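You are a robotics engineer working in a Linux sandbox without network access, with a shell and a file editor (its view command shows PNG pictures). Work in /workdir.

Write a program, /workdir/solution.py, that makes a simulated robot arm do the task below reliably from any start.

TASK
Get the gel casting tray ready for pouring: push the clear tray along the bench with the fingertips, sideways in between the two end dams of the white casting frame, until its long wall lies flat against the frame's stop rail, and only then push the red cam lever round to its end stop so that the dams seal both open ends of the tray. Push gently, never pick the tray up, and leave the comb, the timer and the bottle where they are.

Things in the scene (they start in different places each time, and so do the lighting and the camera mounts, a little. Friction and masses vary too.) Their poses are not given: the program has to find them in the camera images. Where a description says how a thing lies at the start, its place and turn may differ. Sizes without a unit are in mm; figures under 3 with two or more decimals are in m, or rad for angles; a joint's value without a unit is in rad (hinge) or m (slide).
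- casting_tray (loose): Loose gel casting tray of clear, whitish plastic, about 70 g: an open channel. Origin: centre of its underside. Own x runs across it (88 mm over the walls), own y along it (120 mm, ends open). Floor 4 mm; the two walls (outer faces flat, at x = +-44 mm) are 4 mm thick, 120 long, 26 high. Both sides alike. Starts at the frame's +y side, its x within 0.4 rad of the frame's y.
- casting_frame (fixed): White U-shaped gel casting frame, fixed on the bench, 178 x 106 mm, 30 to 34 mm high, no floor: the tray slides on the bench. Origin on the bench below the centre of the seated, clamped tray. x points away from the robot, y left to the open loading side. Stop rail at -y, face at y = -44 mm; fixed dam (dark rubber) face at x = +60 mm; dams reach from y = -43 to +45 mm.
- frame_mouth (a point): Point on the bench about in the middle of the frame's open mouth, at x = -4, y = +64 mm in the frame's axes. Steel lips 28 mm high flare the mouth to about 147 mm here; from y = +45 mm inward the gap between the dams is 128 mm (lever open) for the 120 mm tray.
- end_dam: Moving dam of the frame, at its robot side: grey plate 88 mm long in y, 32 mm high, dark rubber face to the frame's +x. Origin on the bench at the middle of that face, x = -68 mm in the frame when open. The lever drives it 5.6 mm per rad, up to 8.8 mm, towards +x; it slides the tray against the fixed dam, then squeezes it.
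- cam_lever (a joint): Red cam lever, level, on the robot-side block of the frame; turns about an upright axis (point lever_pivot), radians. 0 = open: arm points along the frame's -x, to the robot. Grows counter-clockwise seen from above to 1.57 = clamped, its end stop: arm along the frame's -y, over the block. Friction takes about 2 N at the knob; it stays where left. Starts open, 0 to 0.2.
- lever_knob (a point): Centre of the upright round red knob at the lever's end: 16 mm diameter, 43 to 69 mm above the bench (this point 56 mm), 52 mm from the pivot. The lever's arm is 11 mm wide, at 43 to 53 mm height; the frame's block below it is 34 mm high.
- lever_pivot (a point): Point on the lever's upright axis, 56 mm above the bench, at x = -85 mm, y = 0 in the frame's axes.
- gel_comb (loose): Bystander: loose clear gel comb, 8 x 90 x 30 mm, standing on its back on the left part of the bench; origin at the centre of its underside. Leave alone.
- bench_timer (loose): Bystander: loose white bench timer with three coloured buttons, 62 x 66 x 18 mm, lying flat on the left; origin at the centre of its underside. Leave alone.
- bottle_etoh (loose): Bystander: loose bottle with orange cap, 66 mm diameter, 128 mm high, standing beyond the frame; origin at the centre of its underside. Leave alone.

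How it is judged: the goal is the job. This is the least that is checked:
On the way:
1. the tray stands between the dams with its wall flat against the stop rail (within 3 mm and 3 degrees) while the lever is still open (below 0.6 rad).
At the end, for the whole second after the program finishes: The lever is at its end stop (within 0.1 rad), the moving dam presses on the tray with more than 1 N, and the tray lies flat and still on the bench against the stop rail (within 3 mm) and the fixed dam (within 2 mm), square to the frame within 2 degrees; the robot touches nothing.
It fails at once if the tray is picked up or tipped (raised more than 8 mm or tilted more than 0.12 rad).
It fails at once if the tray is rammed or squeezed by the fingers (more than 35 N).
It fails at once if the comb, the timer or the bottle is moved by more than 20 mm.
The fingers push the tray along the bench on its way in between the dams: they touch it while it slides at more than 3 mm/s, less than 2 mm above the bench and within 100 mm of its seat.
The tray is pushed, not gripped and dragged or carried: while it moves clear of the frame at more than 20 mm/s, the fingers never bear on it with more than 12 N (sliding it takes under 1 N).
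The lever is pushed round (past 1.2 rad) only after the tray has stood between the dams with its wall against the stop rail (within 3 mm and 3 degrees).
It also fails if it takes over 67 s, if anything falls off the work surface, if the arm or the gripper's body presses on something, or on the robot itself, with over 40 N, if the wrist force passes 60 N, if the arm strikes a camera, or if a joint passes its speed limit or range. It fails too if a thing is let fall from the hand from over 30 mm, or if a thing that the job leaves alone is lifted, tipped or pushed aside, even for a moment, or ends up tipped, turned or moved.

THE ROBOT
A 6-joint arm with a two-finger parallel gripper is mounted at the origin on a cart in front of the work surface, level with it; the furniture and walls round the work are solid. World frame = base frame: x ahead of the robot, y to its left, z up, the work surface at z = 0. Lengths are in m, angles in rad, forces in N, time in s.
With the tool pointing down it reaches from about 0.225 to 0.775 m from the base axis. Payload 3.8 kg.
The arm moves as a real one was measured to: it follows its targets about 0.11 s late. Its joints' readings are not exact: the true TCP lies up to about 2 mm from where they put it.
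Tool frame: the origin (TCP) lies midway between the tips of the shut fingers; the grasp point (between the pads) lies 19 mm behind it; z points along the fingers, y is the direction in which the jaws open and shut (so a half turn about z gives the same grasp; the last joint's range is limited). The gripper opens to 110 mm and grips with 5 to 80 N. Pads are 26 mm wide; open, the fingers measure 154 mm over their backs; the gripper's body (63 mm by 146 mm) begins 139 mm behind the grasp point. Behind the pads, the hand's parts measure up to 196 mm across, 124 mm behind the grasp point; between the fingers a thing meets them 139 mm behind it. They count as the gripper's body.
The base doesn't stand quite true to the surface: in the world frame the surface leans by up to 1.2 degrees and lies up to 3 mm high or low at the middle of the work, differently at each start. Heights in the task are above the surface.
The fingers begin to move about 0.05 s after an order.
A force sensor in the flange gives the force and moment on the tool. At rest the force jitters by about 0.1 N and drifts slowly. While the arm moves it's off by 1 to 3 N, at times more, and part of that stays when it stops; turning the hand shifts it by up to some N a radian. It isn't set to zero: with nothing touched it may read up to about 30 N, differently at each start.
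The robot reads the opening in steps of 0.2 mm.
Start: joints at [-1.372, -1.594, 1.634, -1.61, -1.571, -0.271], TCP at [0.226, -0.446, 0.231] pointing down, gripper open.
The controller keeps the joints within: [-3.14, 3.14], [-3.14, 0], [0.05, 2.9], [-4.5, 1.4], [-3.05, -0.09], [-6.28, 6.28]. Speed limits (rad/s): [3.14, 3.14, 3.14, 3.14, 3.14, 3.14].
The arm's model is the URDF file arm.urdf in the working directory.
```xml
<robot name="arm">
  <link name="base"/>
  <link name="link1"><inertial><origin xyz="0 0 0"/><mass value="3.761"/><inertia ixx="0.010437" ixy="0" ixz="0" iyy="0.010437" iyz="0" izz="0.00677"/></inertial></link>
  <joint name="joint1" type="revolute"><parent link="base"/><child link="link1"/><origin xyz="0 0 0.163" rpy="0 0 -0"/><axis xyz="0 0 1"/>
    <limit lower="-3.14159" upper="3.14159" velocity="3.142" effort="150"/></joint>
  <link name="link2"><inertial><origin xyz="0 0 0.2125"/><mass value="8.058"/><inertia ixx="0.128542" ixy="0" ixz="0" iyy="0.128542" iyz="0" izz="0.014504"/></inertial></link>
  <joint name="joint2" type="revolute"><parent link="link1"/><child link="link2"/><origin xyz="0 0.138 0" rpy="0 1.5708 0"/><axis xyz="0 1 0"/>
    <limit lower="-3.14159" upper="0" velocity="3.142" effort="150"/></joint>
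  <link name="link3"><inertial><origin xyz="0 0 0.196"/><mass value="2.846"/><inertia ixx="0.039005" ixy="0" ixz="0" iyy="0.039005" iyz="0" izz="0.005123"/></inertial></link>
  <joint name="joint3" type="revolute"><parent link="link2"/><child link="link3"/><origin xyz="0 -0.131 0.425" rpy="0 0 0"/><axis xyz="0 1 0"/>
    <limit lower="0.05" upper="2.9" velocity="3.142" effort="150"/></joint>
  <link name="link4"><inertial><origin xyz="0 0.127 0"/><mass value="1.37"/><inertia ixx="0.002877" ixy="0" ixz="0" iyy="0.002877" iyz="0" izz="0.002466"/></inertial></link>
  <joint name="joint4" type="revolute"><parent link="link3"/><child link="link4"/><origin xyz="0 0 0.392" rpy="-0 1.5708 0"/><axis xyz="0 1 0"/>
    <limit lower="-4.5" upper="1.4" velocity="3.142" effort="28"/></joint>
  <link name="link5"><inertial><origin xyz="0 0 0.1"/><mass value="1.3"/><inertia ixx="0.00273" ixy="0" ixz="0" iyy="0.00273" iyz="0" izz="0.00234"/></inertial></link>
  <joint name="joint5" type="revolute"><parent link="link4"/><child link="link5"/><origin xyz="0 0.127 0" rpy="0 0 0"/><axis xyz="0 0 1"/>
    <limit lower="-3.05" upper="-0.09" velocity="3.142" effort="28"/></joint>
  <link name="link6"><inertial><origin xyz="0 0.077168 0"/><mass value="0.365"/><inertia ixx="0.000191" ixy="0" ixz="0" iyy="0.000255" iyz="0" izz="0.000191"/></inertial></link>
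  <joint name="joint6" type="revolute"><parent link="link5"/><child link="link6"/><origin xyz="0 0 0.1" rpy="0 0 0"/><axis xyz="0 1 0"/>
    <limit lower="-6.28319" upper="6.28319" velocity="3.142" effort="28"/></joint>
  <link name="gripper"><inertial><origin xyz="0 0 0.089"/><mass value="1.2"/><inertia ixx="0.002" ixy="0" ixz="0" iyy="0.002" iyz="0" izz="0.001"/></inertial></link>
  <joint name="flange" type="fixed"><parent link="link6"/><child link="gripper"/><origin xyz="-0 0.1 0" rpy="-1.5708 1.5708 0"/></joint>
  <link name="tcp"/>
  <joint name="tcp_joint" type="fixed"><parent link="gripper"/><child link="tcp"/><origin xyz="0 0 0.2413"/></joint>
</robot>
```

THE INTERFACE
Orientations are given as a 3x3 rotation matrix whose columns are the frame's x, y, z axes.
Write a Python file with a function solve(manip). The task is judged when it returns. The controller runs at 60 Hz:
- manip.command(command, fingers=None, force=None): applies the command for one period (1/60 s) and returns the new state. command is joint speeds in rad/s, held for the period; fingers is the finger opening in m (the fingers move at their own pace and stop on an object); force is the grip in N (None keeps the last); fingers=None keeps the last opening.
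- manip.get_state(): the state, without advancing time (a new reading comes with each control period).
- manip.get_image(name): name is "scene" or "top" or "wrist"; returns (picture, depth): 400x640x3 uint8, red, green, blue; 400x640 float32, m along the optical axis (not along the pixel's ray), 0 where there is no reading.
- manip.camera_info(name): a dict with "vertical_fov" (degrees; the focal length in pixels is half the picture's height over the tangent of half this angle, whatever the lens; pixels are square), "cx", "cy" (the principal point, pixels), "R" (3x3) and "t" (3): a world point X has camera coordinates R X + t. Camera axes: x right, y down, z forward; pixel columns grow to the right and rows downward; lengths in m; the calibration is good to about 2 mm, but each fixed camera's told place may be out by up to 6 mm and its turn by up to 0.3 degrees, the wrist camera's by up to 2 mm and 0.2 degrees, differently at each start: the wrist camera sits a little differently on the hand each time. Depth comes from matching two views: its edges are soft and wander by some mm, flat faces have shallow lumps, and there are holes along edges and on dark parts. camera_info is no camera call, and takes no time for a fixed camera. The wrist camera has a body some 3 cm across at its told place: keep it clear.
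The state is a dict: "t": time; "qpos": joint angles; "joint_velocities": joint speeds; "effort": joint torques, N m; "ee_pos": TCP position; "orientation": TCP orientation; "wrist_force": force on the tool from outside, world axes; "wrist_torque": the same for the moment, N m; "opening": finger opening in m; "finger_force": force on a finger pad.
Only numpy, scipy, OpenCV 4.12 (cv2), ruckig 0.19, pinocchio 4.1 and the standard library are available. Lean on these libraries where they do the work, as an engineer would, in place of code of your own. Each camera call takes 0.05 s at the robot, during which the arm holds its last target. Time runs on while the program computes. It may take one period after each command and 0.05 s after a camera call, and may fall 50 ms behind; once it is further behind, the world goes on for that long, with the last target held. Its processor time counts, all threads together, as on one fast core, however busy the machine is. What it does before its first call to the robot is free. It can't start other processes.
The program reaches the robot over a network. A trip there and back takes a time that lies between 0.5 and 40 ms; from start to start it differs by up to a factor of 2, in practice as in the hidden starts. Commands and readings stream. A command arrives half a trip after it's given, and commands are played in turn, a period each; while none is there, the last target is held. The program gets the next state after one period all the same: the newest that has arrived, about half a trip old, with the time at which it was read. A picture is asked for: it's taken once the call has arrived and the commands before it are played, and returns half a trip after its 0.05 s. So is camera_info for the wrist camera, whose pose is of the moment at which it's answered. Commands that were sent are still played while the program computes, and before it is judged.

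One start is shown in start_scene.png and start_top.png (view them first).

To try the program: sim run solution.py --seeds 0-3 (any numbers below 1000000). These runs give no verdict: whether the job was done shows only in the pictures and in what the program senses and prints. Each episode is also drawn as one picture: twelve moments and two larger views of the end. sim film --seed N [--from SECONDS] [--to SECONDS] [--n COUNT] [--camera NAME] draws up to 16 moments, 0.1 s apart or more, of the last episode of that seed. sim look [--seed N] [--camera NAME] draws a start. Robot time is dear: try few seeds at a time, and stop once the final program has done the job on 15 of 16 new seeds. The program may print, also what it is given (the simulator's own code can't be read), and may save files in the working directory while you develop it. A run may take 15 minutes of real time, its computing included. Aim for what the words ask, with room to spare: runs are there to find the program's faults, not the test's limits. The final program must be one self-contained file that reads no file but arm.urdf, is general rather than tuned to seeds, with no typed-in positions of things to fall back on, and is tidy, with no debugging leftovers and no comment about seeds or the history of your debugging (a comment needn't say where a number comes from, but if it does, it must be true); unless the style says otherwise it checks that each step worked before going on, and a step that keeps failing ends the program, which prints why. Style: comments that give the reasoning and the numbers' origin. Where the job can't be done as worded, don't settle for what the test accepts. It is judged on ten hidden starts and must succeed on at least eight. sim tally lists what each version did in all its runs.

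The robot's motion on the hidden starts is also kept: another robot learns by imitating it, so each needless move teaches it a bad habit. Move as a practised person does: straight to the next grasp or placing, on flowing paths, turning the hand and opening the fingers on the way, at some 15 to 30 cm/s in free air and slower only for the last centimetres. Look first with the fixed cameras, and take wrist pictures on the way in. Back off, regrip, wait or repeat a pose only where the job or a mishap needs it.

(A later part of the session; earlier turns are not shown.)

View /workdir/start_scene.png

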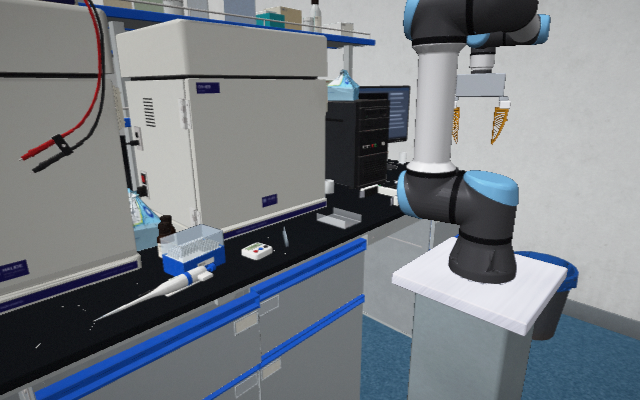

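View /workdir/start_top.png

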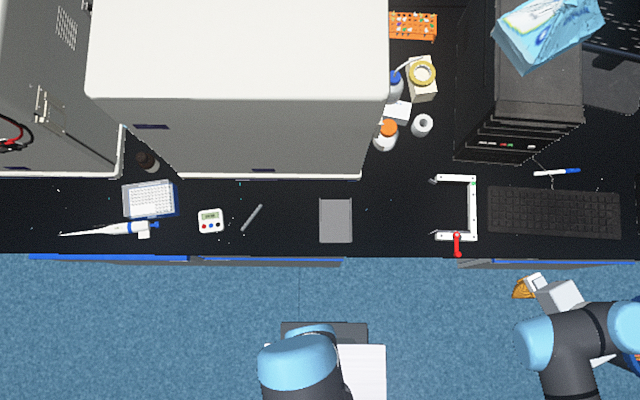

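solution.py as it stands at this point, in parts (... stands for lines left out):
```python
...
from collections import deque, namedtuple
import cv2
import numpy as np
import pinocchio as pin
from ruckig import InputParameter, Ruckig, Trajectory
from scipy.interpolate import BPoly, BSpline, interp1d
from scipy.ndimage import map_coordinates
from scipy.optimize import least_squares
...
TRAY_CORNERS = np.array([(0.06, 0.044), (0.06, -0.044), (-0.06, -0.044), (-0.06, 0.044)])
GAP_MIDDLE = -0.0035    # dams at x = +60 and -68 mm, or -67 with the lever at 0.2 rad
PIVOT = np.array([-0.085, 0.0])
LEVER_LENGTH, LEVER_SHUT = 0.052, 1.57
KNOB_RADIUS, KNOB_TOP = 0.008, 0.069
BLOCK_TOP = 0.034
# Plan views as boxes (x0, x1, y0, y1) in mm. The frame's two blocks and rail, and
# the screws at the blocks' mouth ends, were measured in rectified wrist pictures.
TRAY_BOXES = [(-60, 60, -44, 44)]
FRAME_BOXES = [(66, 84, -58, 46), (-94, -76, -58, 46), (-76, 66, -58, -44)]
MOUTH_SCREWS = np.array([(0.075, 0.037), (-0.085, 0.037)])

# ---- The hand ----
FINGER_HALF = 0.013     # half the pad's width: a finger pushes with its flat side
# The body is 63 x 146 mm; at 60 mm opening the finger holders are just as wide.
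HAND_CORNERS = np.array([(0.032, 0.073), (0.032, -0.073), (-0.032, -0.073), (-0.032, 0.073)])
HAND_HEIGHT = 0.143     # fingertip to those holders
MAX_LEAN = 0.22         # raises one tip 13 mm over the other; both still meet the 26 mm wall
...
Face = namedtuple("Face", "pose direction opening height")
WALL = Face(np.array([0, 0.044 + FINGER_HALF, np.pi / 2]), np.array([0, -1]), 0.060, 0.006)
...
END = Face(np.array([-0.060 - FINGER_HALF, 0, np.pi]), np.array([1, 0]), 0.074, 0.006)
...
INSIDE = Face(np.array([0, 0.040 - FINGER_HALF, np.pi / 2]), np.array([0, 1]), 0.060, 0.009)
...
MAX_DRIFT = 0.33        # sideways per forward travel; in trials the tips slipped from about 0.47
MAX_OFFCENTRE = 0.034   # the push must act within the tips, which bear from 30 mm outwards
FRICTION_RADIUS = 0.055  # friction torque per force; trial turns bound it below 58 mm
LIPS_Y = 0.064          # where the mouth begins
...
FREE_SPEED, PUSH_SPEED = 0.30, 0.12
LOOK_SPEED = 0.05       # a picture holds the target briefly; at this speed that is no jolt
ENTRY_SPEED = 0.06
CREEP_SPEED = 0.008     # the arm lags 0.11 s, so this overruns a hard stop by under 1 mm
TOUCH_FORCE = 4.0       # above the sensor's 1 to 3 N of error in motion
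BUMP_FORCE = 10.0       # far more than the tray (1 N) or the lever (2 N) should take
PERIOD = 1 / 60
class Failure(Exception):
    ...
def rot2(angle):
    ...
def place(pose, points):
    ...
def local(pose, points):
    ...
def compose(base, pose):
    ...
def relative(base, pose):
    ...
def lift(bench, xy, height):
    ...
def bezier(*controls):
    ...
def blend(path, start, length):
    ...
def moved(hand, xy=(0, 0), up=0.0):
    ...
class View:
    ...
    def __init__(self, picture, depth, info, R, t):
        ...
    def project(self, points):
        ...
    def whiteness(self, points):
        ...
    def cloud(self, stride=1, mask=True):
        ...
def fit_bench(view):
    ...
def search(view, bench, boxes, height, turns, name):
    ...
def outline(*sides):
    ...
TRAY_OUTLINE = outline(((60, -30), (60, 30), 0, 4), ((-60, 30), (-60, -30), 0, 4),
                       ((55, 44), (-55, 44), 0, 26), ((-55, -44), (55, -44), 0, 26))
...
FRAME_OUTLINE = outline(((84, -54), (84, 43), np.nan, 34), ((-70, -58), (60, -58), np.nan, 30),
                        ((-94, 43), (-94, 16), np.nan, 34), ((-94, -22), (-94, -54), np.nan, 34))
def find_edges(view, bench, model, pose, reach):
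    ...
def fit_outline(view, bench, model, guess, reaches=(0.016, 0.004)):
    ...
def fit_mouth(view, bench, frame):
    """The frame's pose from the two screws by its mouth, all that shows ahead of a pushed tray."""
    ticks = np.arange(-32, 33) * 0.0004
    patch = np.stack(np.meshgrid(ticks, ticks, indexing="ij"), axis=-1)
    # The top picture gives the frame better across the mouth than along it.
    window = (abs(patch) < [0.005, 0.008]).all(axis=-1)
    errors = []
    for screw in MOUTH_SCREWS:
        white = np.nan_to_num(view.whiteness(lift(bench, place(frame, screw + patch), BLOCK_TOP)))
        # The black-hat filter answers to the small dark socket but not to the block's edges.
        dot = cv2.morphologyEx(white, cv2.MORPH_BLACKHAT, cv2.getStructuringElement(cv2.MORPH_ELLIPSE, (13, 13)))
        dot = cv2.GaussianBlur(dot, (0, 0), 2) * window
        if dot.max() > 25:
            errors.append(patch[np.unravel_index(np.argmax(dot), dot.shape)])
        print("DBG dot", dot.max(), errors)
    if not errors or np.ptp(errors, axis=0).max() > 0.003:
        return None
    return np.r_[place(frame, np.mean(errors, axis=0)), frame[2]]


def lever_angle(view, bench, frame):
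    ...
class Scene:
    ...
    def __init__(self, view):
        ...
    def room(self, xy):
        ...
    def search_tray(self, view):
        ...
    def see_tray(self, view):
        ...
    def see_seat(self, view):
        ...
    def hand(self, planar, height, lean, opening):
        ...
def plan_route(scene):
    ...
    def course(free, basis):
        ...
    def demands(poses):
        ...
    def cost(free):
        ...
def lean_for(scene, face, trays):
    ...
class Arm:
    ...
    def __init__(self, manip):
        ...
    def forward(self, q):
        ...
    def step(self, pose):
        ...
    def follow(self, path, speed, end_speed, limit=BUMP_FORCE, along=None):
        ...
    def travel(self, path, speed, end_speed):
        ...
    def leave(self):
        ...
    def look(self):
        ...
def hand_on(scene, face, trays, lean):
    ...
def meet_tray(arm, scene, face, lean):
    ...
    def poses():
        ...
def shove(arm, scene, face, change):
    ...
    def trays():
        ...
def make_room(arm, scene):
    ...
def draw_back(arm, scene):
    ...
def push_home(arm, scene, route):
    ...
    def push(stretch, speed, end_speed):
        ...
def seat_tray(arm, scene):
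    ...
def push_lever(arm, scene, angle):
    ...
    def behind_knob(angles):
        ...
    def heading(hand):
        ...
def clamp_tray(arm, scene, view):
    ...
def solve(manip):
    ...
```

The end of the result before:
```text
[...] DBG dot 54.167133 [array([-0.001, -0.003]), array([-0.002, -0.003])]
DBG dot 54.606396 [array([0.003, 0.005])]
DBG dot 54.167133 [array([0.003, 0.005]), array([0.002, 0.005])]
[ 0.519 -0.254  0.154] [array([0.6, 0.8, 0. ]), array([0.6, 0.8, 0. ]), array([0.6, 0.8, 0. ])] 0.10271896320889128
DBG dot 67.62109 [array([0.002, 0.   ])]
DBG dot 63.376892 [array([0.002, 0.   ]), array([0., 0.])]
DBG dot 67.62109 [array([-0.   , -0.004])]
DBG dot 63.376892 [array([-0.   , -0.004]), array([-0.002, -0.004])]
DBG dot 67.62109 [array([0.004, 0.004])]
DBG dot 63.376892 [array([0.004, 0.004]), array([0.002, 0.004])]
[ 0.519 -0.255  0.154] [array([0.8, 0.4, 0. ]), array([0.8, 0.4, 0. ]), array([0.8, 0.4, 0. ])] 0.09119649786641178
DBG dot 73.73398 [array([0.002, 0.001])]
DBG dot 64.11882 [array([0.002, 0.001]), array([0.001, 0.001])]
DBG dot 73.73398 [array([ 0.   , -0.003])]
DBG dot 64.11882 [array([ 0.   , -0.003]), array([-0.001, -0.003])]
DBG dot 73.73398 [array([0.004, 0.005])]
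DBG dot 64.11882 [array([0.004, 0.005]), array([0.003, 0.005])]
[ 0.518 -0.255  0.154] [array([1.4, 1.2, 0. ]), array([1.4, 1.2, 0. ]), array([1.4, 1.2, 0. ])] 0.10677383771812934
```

```bash
cd /workdir; python - <<'E'
s=open('solution.py').read()
s=s.replace("MOUTH_SCREWS = np.array([(0.075, 0.037), (-0.085, 0.037)])","MOUTH_SCREWS, SCREW_TOP = np.array([(0.0757, 0.0372), (-0.0845, 0.0372)]), 0.036")
s=s.replace("screw + patch), BLOCK_TOP)","screw + patch), SCREW_TOP)").replace('        print("DBG dot", dot.max(), errors)\n','')
open('solution.py','w').write(s)
E
cat > wrap.txt <<'E'

import pickle, time
np.set_printoptions(precision=2,suppress=True,linewidth=170)
_solve=solve; LOG=[]; PICS=[]
_step=Arm.step; _look=Arm.look; _follow=Arm.follow
def step(self,p):
    _step(self,p); s=self.state; LOG.append(np.r_[s['t'],p,s['ee_pos'],s['wrist_force']])
def look(self):
    r=_look(self); PICS.append((self.state['t'],r[0].picture,r[0].depth,self.lens,r[0].R,r[0].t)); return r
def follow(self,path,*a,**k):
    n=len(LOG); z=np.mean(self.forces,axis=0); t=self.state['t']; r=_follow(self,path,*a,**k)
    F=np.array(LOG[n:])[:,10:13]-z
    print('  seg %.2f-%.2f v%.3f'%(t,self.state['t'],a[0]),r,'Fmax %.1f'%np.linalg.norm(F,axis=1).max()); return r
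Arm.step=step; Arm.look=look; Arm.follow=follow
def solve(m):
    try: _solve(m)
    finally:
        fn='data/r%d.pkl'%(time.time()*1000); print(fn); pickle.dump((LOG,PICS),open(fn,'wb'))
E
cat solution.py wrap.txt > dev.py; sim run dev.py --seeds 0-1
```

```text
seed 0: ran (20.91 s, 0.06 s of it while the program computed)
  peaks (forces smoothed over 0.04 s; joint_speed as a share of its limit): {'wrist_N': 7.89, 'joint_speed': 0.45}
  printed:
    DBG plan 0.08156995569614744 0.13136507677479678 3.1627651340196405e-06
      seg 0.01-2.55 v0.300 True Fmax 3.5
      seg 2.61-3.19 v0.120 True Fmax 2.9
      seg 3.19-5.24 v0.120 True Fmax 5.1
    DBG gate [ 0.04 -0.99  0.  ] [-1.71  5.68 15.52] True 0.1696596298255579
      seg 5.30-7.20 v0.060 True Fmax 3.2
      seg 7.20-7.73 v0.008 False Fmax 6.2
    DBG seat [-3.22  1.82 -3.3 ]
    the tray did not reach the rail
    drawing the tray back from the mouth
      seg 7.79-8.68 v0.300 True Fmax 7.7
      seg 8.74-9.34 v0.120 True Fmax 3.0
      seg 9.34-10.78 v0.120 True Fmax 2.9
    DBG plan 0.005215887629744771 0.021217051287098863 0.0
      seg 10.78-11.64 v0.300 True Fmax 3.8
      seg 11.70-12.28 v0.120 True Fmax 2.8
      seg 12.28-12.63 v0.120 True Fmax 2.3
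    DBG gate [ 0.06 -0.88  0.  ] [-0.02  7.19  3.87] True 0.22
      seg 12.69-14.51 v0.060 True Fmax 2.7
      seg 14.51-15.12 v0.008 False Fmax 8.7
    DBG seat [-2.43  1.23  0.72]
    DBG lever 0.1059002718406359
      seg 15.18-16.45 v0.200 True Fmax 5.8
      seg 16.45-17.77 v0.200 True Fmax 13.2
      seg 17.77-18.87 v0.008 False Fmax 5.5
      seg 18.87-19.55 v0.200 True Fmax 8.6
    stopped: the lever is shut, but the tray could not be measured in the frame
    data/r1799223109841.pkl
seed 1: ran (28.64 s, 0.05 s of it while the program computed)
  peaks (forces smoothed over 0.04 s; joint_speed as a share of its limit): {'wrist_N': 7.28, 'joint_speed': 0.44}
  printed:
    DBG plan 0.6408951386827116 1.0379462764675298 0.0003716228631629459
    drawing the tray back from the mouth
      seg 0.01-2.19 v0.300 True Fmax 5.3
      seg 2.26-2.83 v0.120 True Fmax 3.5
      seg 2.83-3.51 v0.120 True Fmax 2.9
    DBG plan 0.08092847491585144 0.21910176129682618 5.8015334418372e-06
      seg 3.51-4.38 v0.300 True Fmax 6.2
      seg 4.43-5.02 v0.120 True Fmax 2.5
      seg 5.02-6.03 v0.120 True Fmax 3.2
    DBG gate [-0.29 -0.65  0.  ] [ 0.46  7.96 -4.89] True 0.0
      seg 6.09-7.92 v0.060 True Fmax 2.3
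      seg 7.92-8.53 v0.008 False Fmax 7.2
    DBG seat [-3.3   1.62 -0.87]
    the tray did not reach the rail
    drawing the tray back from the mouth
      seg 8.59-9.47 v0.300 True Fmax 5.8
      seg 9.53-10.13 v0.120 True Fmax 2.5
      seg 10.13-11.57 v0.120 True Fmax 3.0
    DBG plan 0.0009542386008599514 0.0036976131972127507 0.0
      seg 11.57-12.43 v0.300 True Fmax 7.0
      seg 12.50-13.10 v0.120 True Fmax 2.6
      seg 13.10-13.45 v0.120 True Fmax 2.2
    DBG gate [-0.12 -0.69  0.  ] [-0.42  7.21 -0.1 ] True 0.0
      seg 13.51-15.32 v0.060 True Fmax 2.3
      seg 15.32-15.93 v0.008 False Fmax 8.8
    DBG seat [-2.95  1.65  2.27]
    the tray did not reach the rail
    drawing the tray back from the mouth
      seg 15.98-16.87 v0.300 True Fmax 7.7
      seg 16.93-17.53 v0.120 True Fmax 2.7
      seg 17.53-18.97 v0.120 True Fmax 3.0
    DBG plan 0.006002531547206391 0.007813580905004046 0.0
      seg 18.97-19.83 v0.300 True Fmax 5.7
      seg 19.89-20.48 v0.120 True Fmax 4.2
      seg 20.48-20.82 v0.120 True Fmax 2.4
    DBG gate [-0.01 -0.64  0.  ] [-0.29  6.97  0.59] True 0.0
      seg 20.89-22.71 v0.060 True Fmax 1.8
      seg 22.71-23.24 v0.008 False Fmax 8.2
    DBG seat [-2.88  1.35  0.98]
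    DBG lever 0.10742112098302938
      seg 23.30-24.57 v0.200 True Fmax 5.9
      seg 24.57-25.88 v0.200 True Fmax 7.4
      seg 25.88-26.60 v0.008 False Fmax 5.3
      seg 26.60-27.28 v0.200 True Fmax 7.6
    stopped: the lever is shut, but the tray could not be measured in the frame
    data/r1799223125538.pkl
seed 0 drawn, picture: /workdir/pics/film_33_0.png
seed 1 drawn, picture: /workdir/pics/film_33_1.png
2 run
```

```bash
cd /workdir; cat > t4.py <<'E'
import pickle,sys
from solution import *
np.set_printoptions(precision=2,suppress=True,linewidth=170)
LOG,P=pickle.load(open('data/r1799223109841.pkl','rb'));L=np.array(LOG)
ims=[cv2.resize(P[k][1][:260,100:560,::-1],None,fx=2,fy=2,interpolation=cv2.INTER_CUBIC) for k in (1,2,-2,-1)]
cv2.imwrite('a.png',np.vstack([np.hstack(ims[:2]),np.hstack(ims[2:])]))
for a,b in ((14.9,15.4),(17.3,19.1)):
    k=(L[:,0]>a)&(L[:,0]<b);print(np.c_[L[k,0],L[k][:,[1,2,7,8]]*1000,L[k,10:]][::2])
E
python t4.py
```

View /workdir/a.png

```text
[[  14.91  525.65 -250.07  525.7  -249.19    6.3     3.4    -7.83]
 [  14.94  525.64 -250.34  525.68 -249.46    6.4     3.51   -7.7 ]
 [  14.97  525.62 -250.61  525.67 -249.71    6.3     4.02   -7.71]
 [  15.01  525.61 -250.88  525.67 -249.94    6.55    5.44   -7.33]
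 [  15.04  525.6  -251.14  525.71 -250.03    6.56    6.96   -6.46]
 [  15.07  525.58 -251.41  525.74 -250.11    6.35    8.63   -4.97]
 [  15.11  525.62 -250.61  525.75 -250.18    5.8    10.55   -3.73]
 [  15.2   525.65 -250.2   525.79 -249.96    6.2     7.02   -5.41]
 [  15.23  525.65 -250.04  525.78 -249.93    6.78    5.99   -6.29]
 [  15.27  525.68 -249.45  525.77 -249.9     6.78    5.54   -6.58]
 [  15.3   525.71 -248.23  525.75 -249.84    6.7     4.34   -7.15]
 [  15.33  525.62 -246.58  525.7  -249.65    5.91    2.97   -7.67]
 [  15.37  525.17 -244.86  525.6  -249.      6.26    2.4    -8.42]]
[[  17.32  397.06 -338.66  392.18 -331.97   -5.36    5.74   -8.18]
 [  17.35  398.67 -340.56  393.48 -334.09   -5.04    5.18   -8.58]
 [  17.38  400.37 -342.38  394.89 -336.15   -5.25    4.23   -9.48]
 [  17.42  402.14 -344.13  396.42 -338.11   -6.52    5.18   -9.98]
 [  17.45  403.99 -345.79  397.98 -340.05   -7.05    3.8    -9.86]
 [  17.48  405.85 -347.32  399.64 -341.93   -5.39    4.71   -9.77]
 [  17.52  407.63 -348.66  401.38 -343.71   -6.41    5.57  -10.58]
 [  17.55  409.21 -349.77  403.16 -345.4    -6.84    4.62  -10.1 ]
 [  17.58  410.55 -350.65  404.94 -346.94   -6.88    3.61   -9.44]
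 [  17.62  411.63 -351.31  406.65 -348.29   -6.55    3.6    -8.96]
 [  17.65  412.44 -351.79  408.2  -349.44   -6.9     3.05   -9.41]
 [  17.68  412.96 -352.09  409.54 -350.39   -8.21    3.23   -8.35]
 [  17.72  413.25 -352.25  410.66 -351.12   -8.45    3.23   -8.34]
 [  17.75  413.39 -352.33  411.53 -351.66   -7.72    2.31   -8.19]
 [  17.78  413.57 -352.37  412.14 -352.03   -7.47    2.19   -7.65]
 [  17.82  413.83 -352.4   412.55 -352.27   -7.37    1.95   -7.99]
 [  17.85  414.1  -352.43  412.87 -352.44   -7.28    2.76   -8.67]
 [  17.88  414.36 -352.46  413.13 -352.51   -7.26    2.4    -8.7 ]
 [  17.92  414.63 -352.5   413.4  -352.56   -7.12    2.48   -8.57]
 [  17.95  414.9  -352.53  413.66 -352.6    -7.18    2.46   -8.08]
 [  17.98  415.16 -352.56  413.93 -352.64   -7.56    2.     -8.16]
 [  18.02  415.43 -352.59  414.18 -352.69   -7.53    1.94   -8.37]
 [  18.05  415.69 -352.63  414.41 -352.73   -7.25    1.86   -7.84]
 [  18.08  415.96 -352.66  414.67 -352.77   -7.34    2.07   -8.11]
 [  18.12  416.23 -352.69  414.91 -352.81   -7.56    1.92   -8.15]
 [  18.15  416.49 -352.72  415.15 -352.86   -7.94    1.72   -8.29]
 [  18.18  416.76 -352.76  415.4  -352.9    -8.33    1.38   -8.75]
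 [  18.22  417.03 -352.79  415.65 -352.94   -8.9     1.01   -8.51]
 [  18.25  417.29 -352.82  415.9  -352.99   -9.37    0.91   -8.53]
 [  18.28  417.56 -352.85  416.13 -353.03   -8.52    1.07   -8.62]
 [  18.32  417.82 -352.89  416.38 -353.08   -8.99    0.58   -8.37]
 [  18.35  418.09 -352.92  416.62 -353.12   -9.17    0.51   -8.39]
 [  18.38  418.36 -352.95  416.87 -353.16   -9.09    0.81   -7.86]
 [  18.42  418.62 -352.98  417.12 -353.21   -9.92    0.38   -8.04]
 [  18.45  418.89 -353.01  417.36 -353.27  -10.09    0.17   -7.82]
 [  18.48  419.16 -353.05  417.6  -353.32   -9.85   -0.03   -8.06]
 [  18.52  419.42 -353.08  417.84 -353.39  -10.22   -0.05   -7.72]
 [  18.55  419.69 -353.11  418.09 -353.43  -10.44    0.27   -7.4 ]
 [  18.58  419.95 -353.14  418.32 -353.48  -10.39    0.4    -7.56]
 [  18.62  420.22 -353.18  418.59 -353.5   -10.94    0.65   -7.86]
 [  18.65  420.49 -353.21  418.83 -353.51  -11.03    0.84   -8.24]
 [  18.68  420.75 -353.24  419.07 -353.57  -11.48    0.72   -7.91]
 [  18.72  421.02 -353.27  419.32 -353.62  -11.62    0.27   -7.97]
 [  18.75  421.29 -353.31  419.57 -353.66  -11.82    0.05   -8.09]
 [  18.78  421.55 -353.34  419.81 -353.71  -11.73    0.5    -7.84]
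 [  18.82  421.82 -353.37  420.06 -353.77  -12.05    0.68   -8.1 ]
 [  18.85  421.02 -353.27  420.3  -353.81  -12.02   -0.03   -8.1 ]
 [  18.88  420.61 -353.22  420.44 -353.86  -11.13   -0.43   -7.94]
 [  18.92  420.46 -353.21  420.3  -353.87  -10.04    0.26   -8.36]
 [  18.95  419.87 -353.13  420.23 -353.7    -8.25    1.13   -8.94]
 [  18.98  418.58 -352.98  420.13 -353.54   -6.7     1.36   -9.12]
 [  19.02  416.62 -352.74  419.88 -353.38   -5.5     1.41   -9.38]
 [  19.05  414.41 -352.47  419.17 -353.17   -4.17    2.02   -9.78]
 [  19.08  412.33 -352.22  417.95 -352.84   -4.16    2.87  -10.26]]
```

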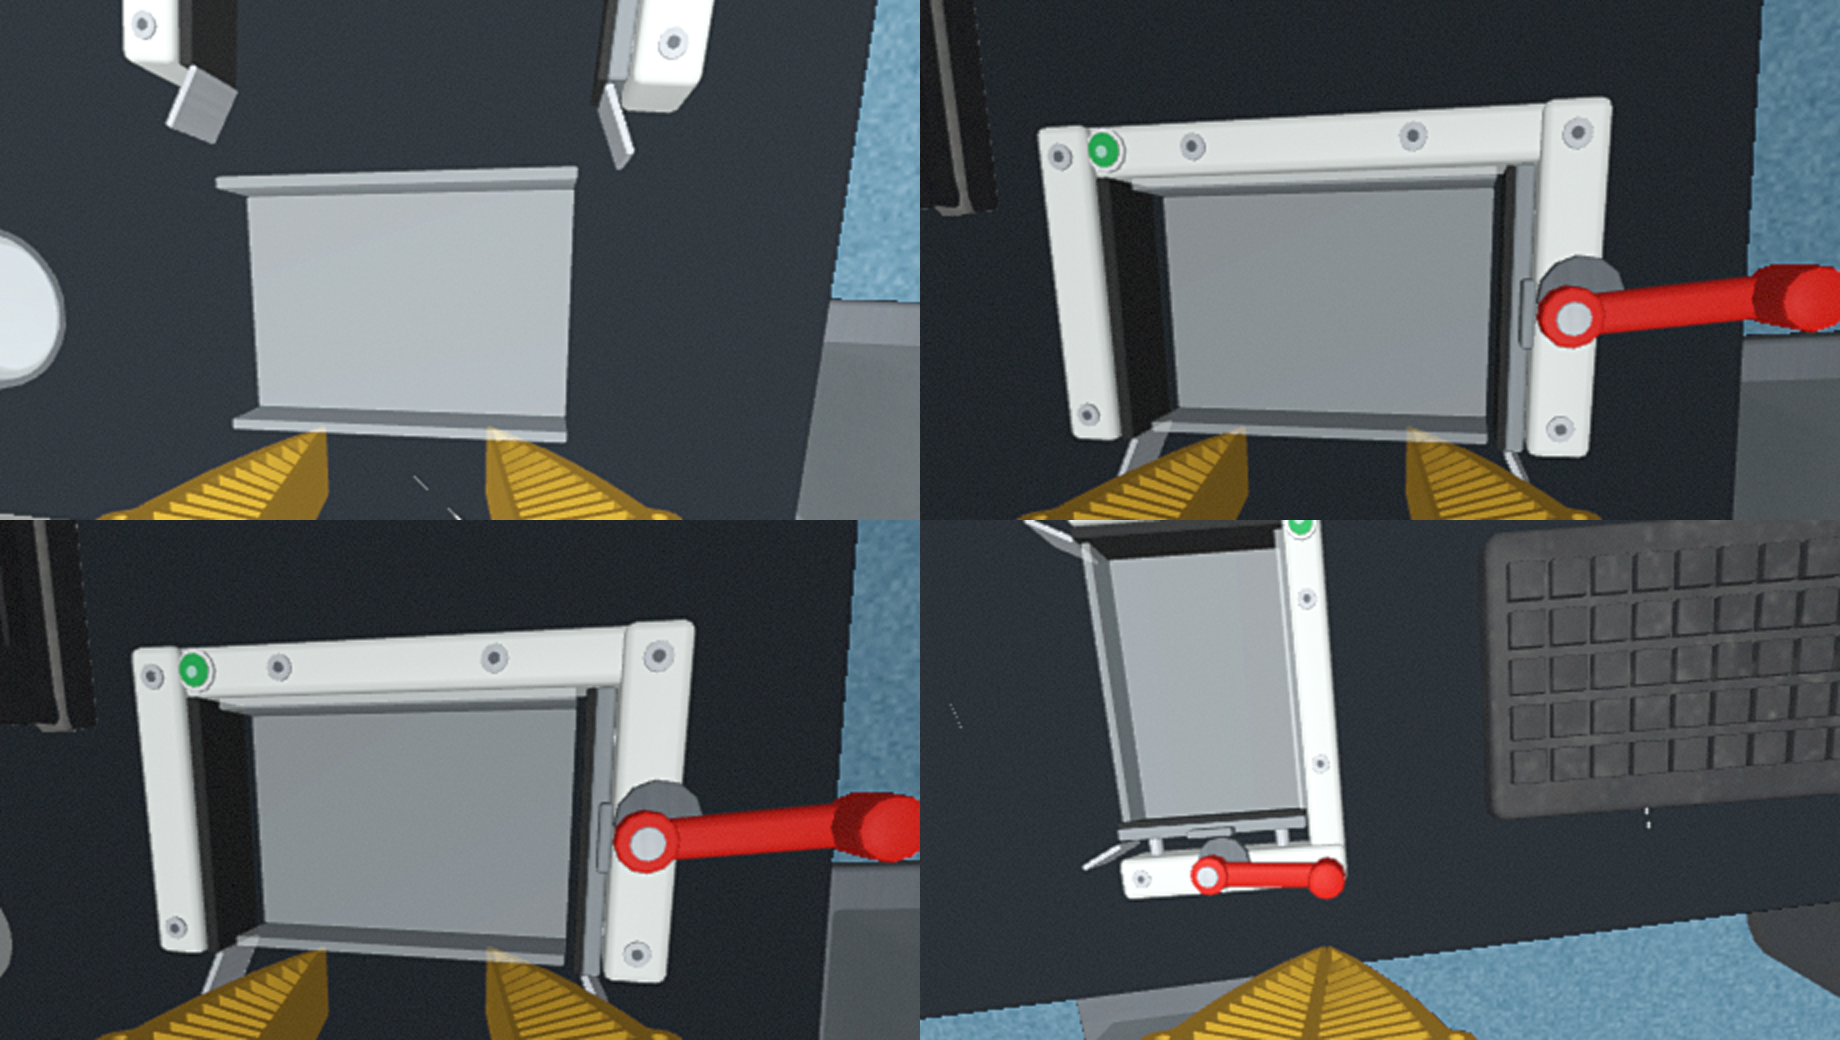

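```bash
cd /workdir; cat > t5.py <<'E'
import pickle,sys,glob
from solution import *
np.set_printoptions(precision=2,suppress=True,linewidth=170)
ims=[]
for fn,G in (('data/r1799223109841.pkl',[.532,-.31,-.065]),('data/r1799223125538.pkl',[.518,-.255,.154])):
    LOG,P=pickle.load(open(fn,'rb'));V=[View(*p[1:]) for p in P]
    b=fit_bench(V[-4]);print(b*1000,[ (lift(fit_bench(v),np.array(G[:2]),0)[2]*1000).round(1) for v in V])
    v=V[-2];F=fit_outline(v,b,FRAME_OUTLINE,np.array(G));print(F*1000,relative(F,fit_mouth(v,b,F))*1000)
    print('lever',lever_angle(V[-1],b,F))
    for v in V[-2:]:
        r,g,bl=cv2.split(v.picture);pts=v.cloud(mask=(r > 70) & (r // 2 > cv2.max(g, bl)));h=pts[:,2]-lift(b,pts[:,:2],0)[:,2];l=local(F,pts[:,:2])
        k=np.linalg.norm(l-PIVOT,axis=1)<.008;print('hub',np.median(h[k])*1000,l[k].mean(0)*1000,'knob',np.median(l[h>.065],0)*1000,np.median(h[h>.065]))
    for v,h in ((V[-2],.026),(V[-2],.056),(V[-1],.056)):
        X,Y=np.meshgrid(np.arange(.09,-.11,-.00025),np.arange(.07,-.07,-.00025),indexing='ij')
        px=v.project(lift(b,place(F,np.stack([X,Y],-1)),h)).astype('f')
        a=cv2.remap(v.picture[...,::-1].copy(),px,None,cv2.INTER_CUBIC)
        for y in (44,0,-44): a[::4,(70-y)*4]=(0,255,0)
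        for x in (60,-60,-85): a[(90-x)*4,::4]=(0,255,0)
        ims.append(a)
cv2.imwrite('a.png',np.vstack([np.hstack(ims[:3]),np.hstack(ims[3:])]))
E
python t5.py
```

View /workdir/a.png

```text
[ 0.27 13.79  3.75] [np.float64(-1.0), np.float64(-0.4), np.float64(0.3), np.float64(-0.3), np.float64(-0.4), np.float64(-0.3), np.float64(0.1), np.float64(0.8)]
[ 525.45 -307.53  -50.29] [0. 0. 0.]
lever 1.5705024771514862
hub 54.88545050451121 [-85.62  -0.51] knob [-133.08   -5.08] 0.06883064205673697
hub 55.62810109941438 [-84.77  -1.3 ] knob [-84.98 -52.73] 0.06961553252759493
[-18.78   2.7   11.  ] [np.float64(0.1), np.float64(0.4), np.float64(0.6), np.float64(1.2), np.float64(1.4), np.float64(-0.1), np.float64(0.6), np.float64(1.2), np.float64(0.8), np.float64(0.6), np.float64(0.6), np.float64(1.2), np.float64(1.3)]
[ 518.65 -255.4   154.37] [-0.2  0.   0. ]
lever 1.5466839303963094
hub 55.16646921900267 [-84.86  -0.85] knob [-131.78   -4.98] 0.06891833776739735
hub 55.214057414926344 [-84.3   -1.48] knob [-86.43 -50.65] 0.06914720122437587
```

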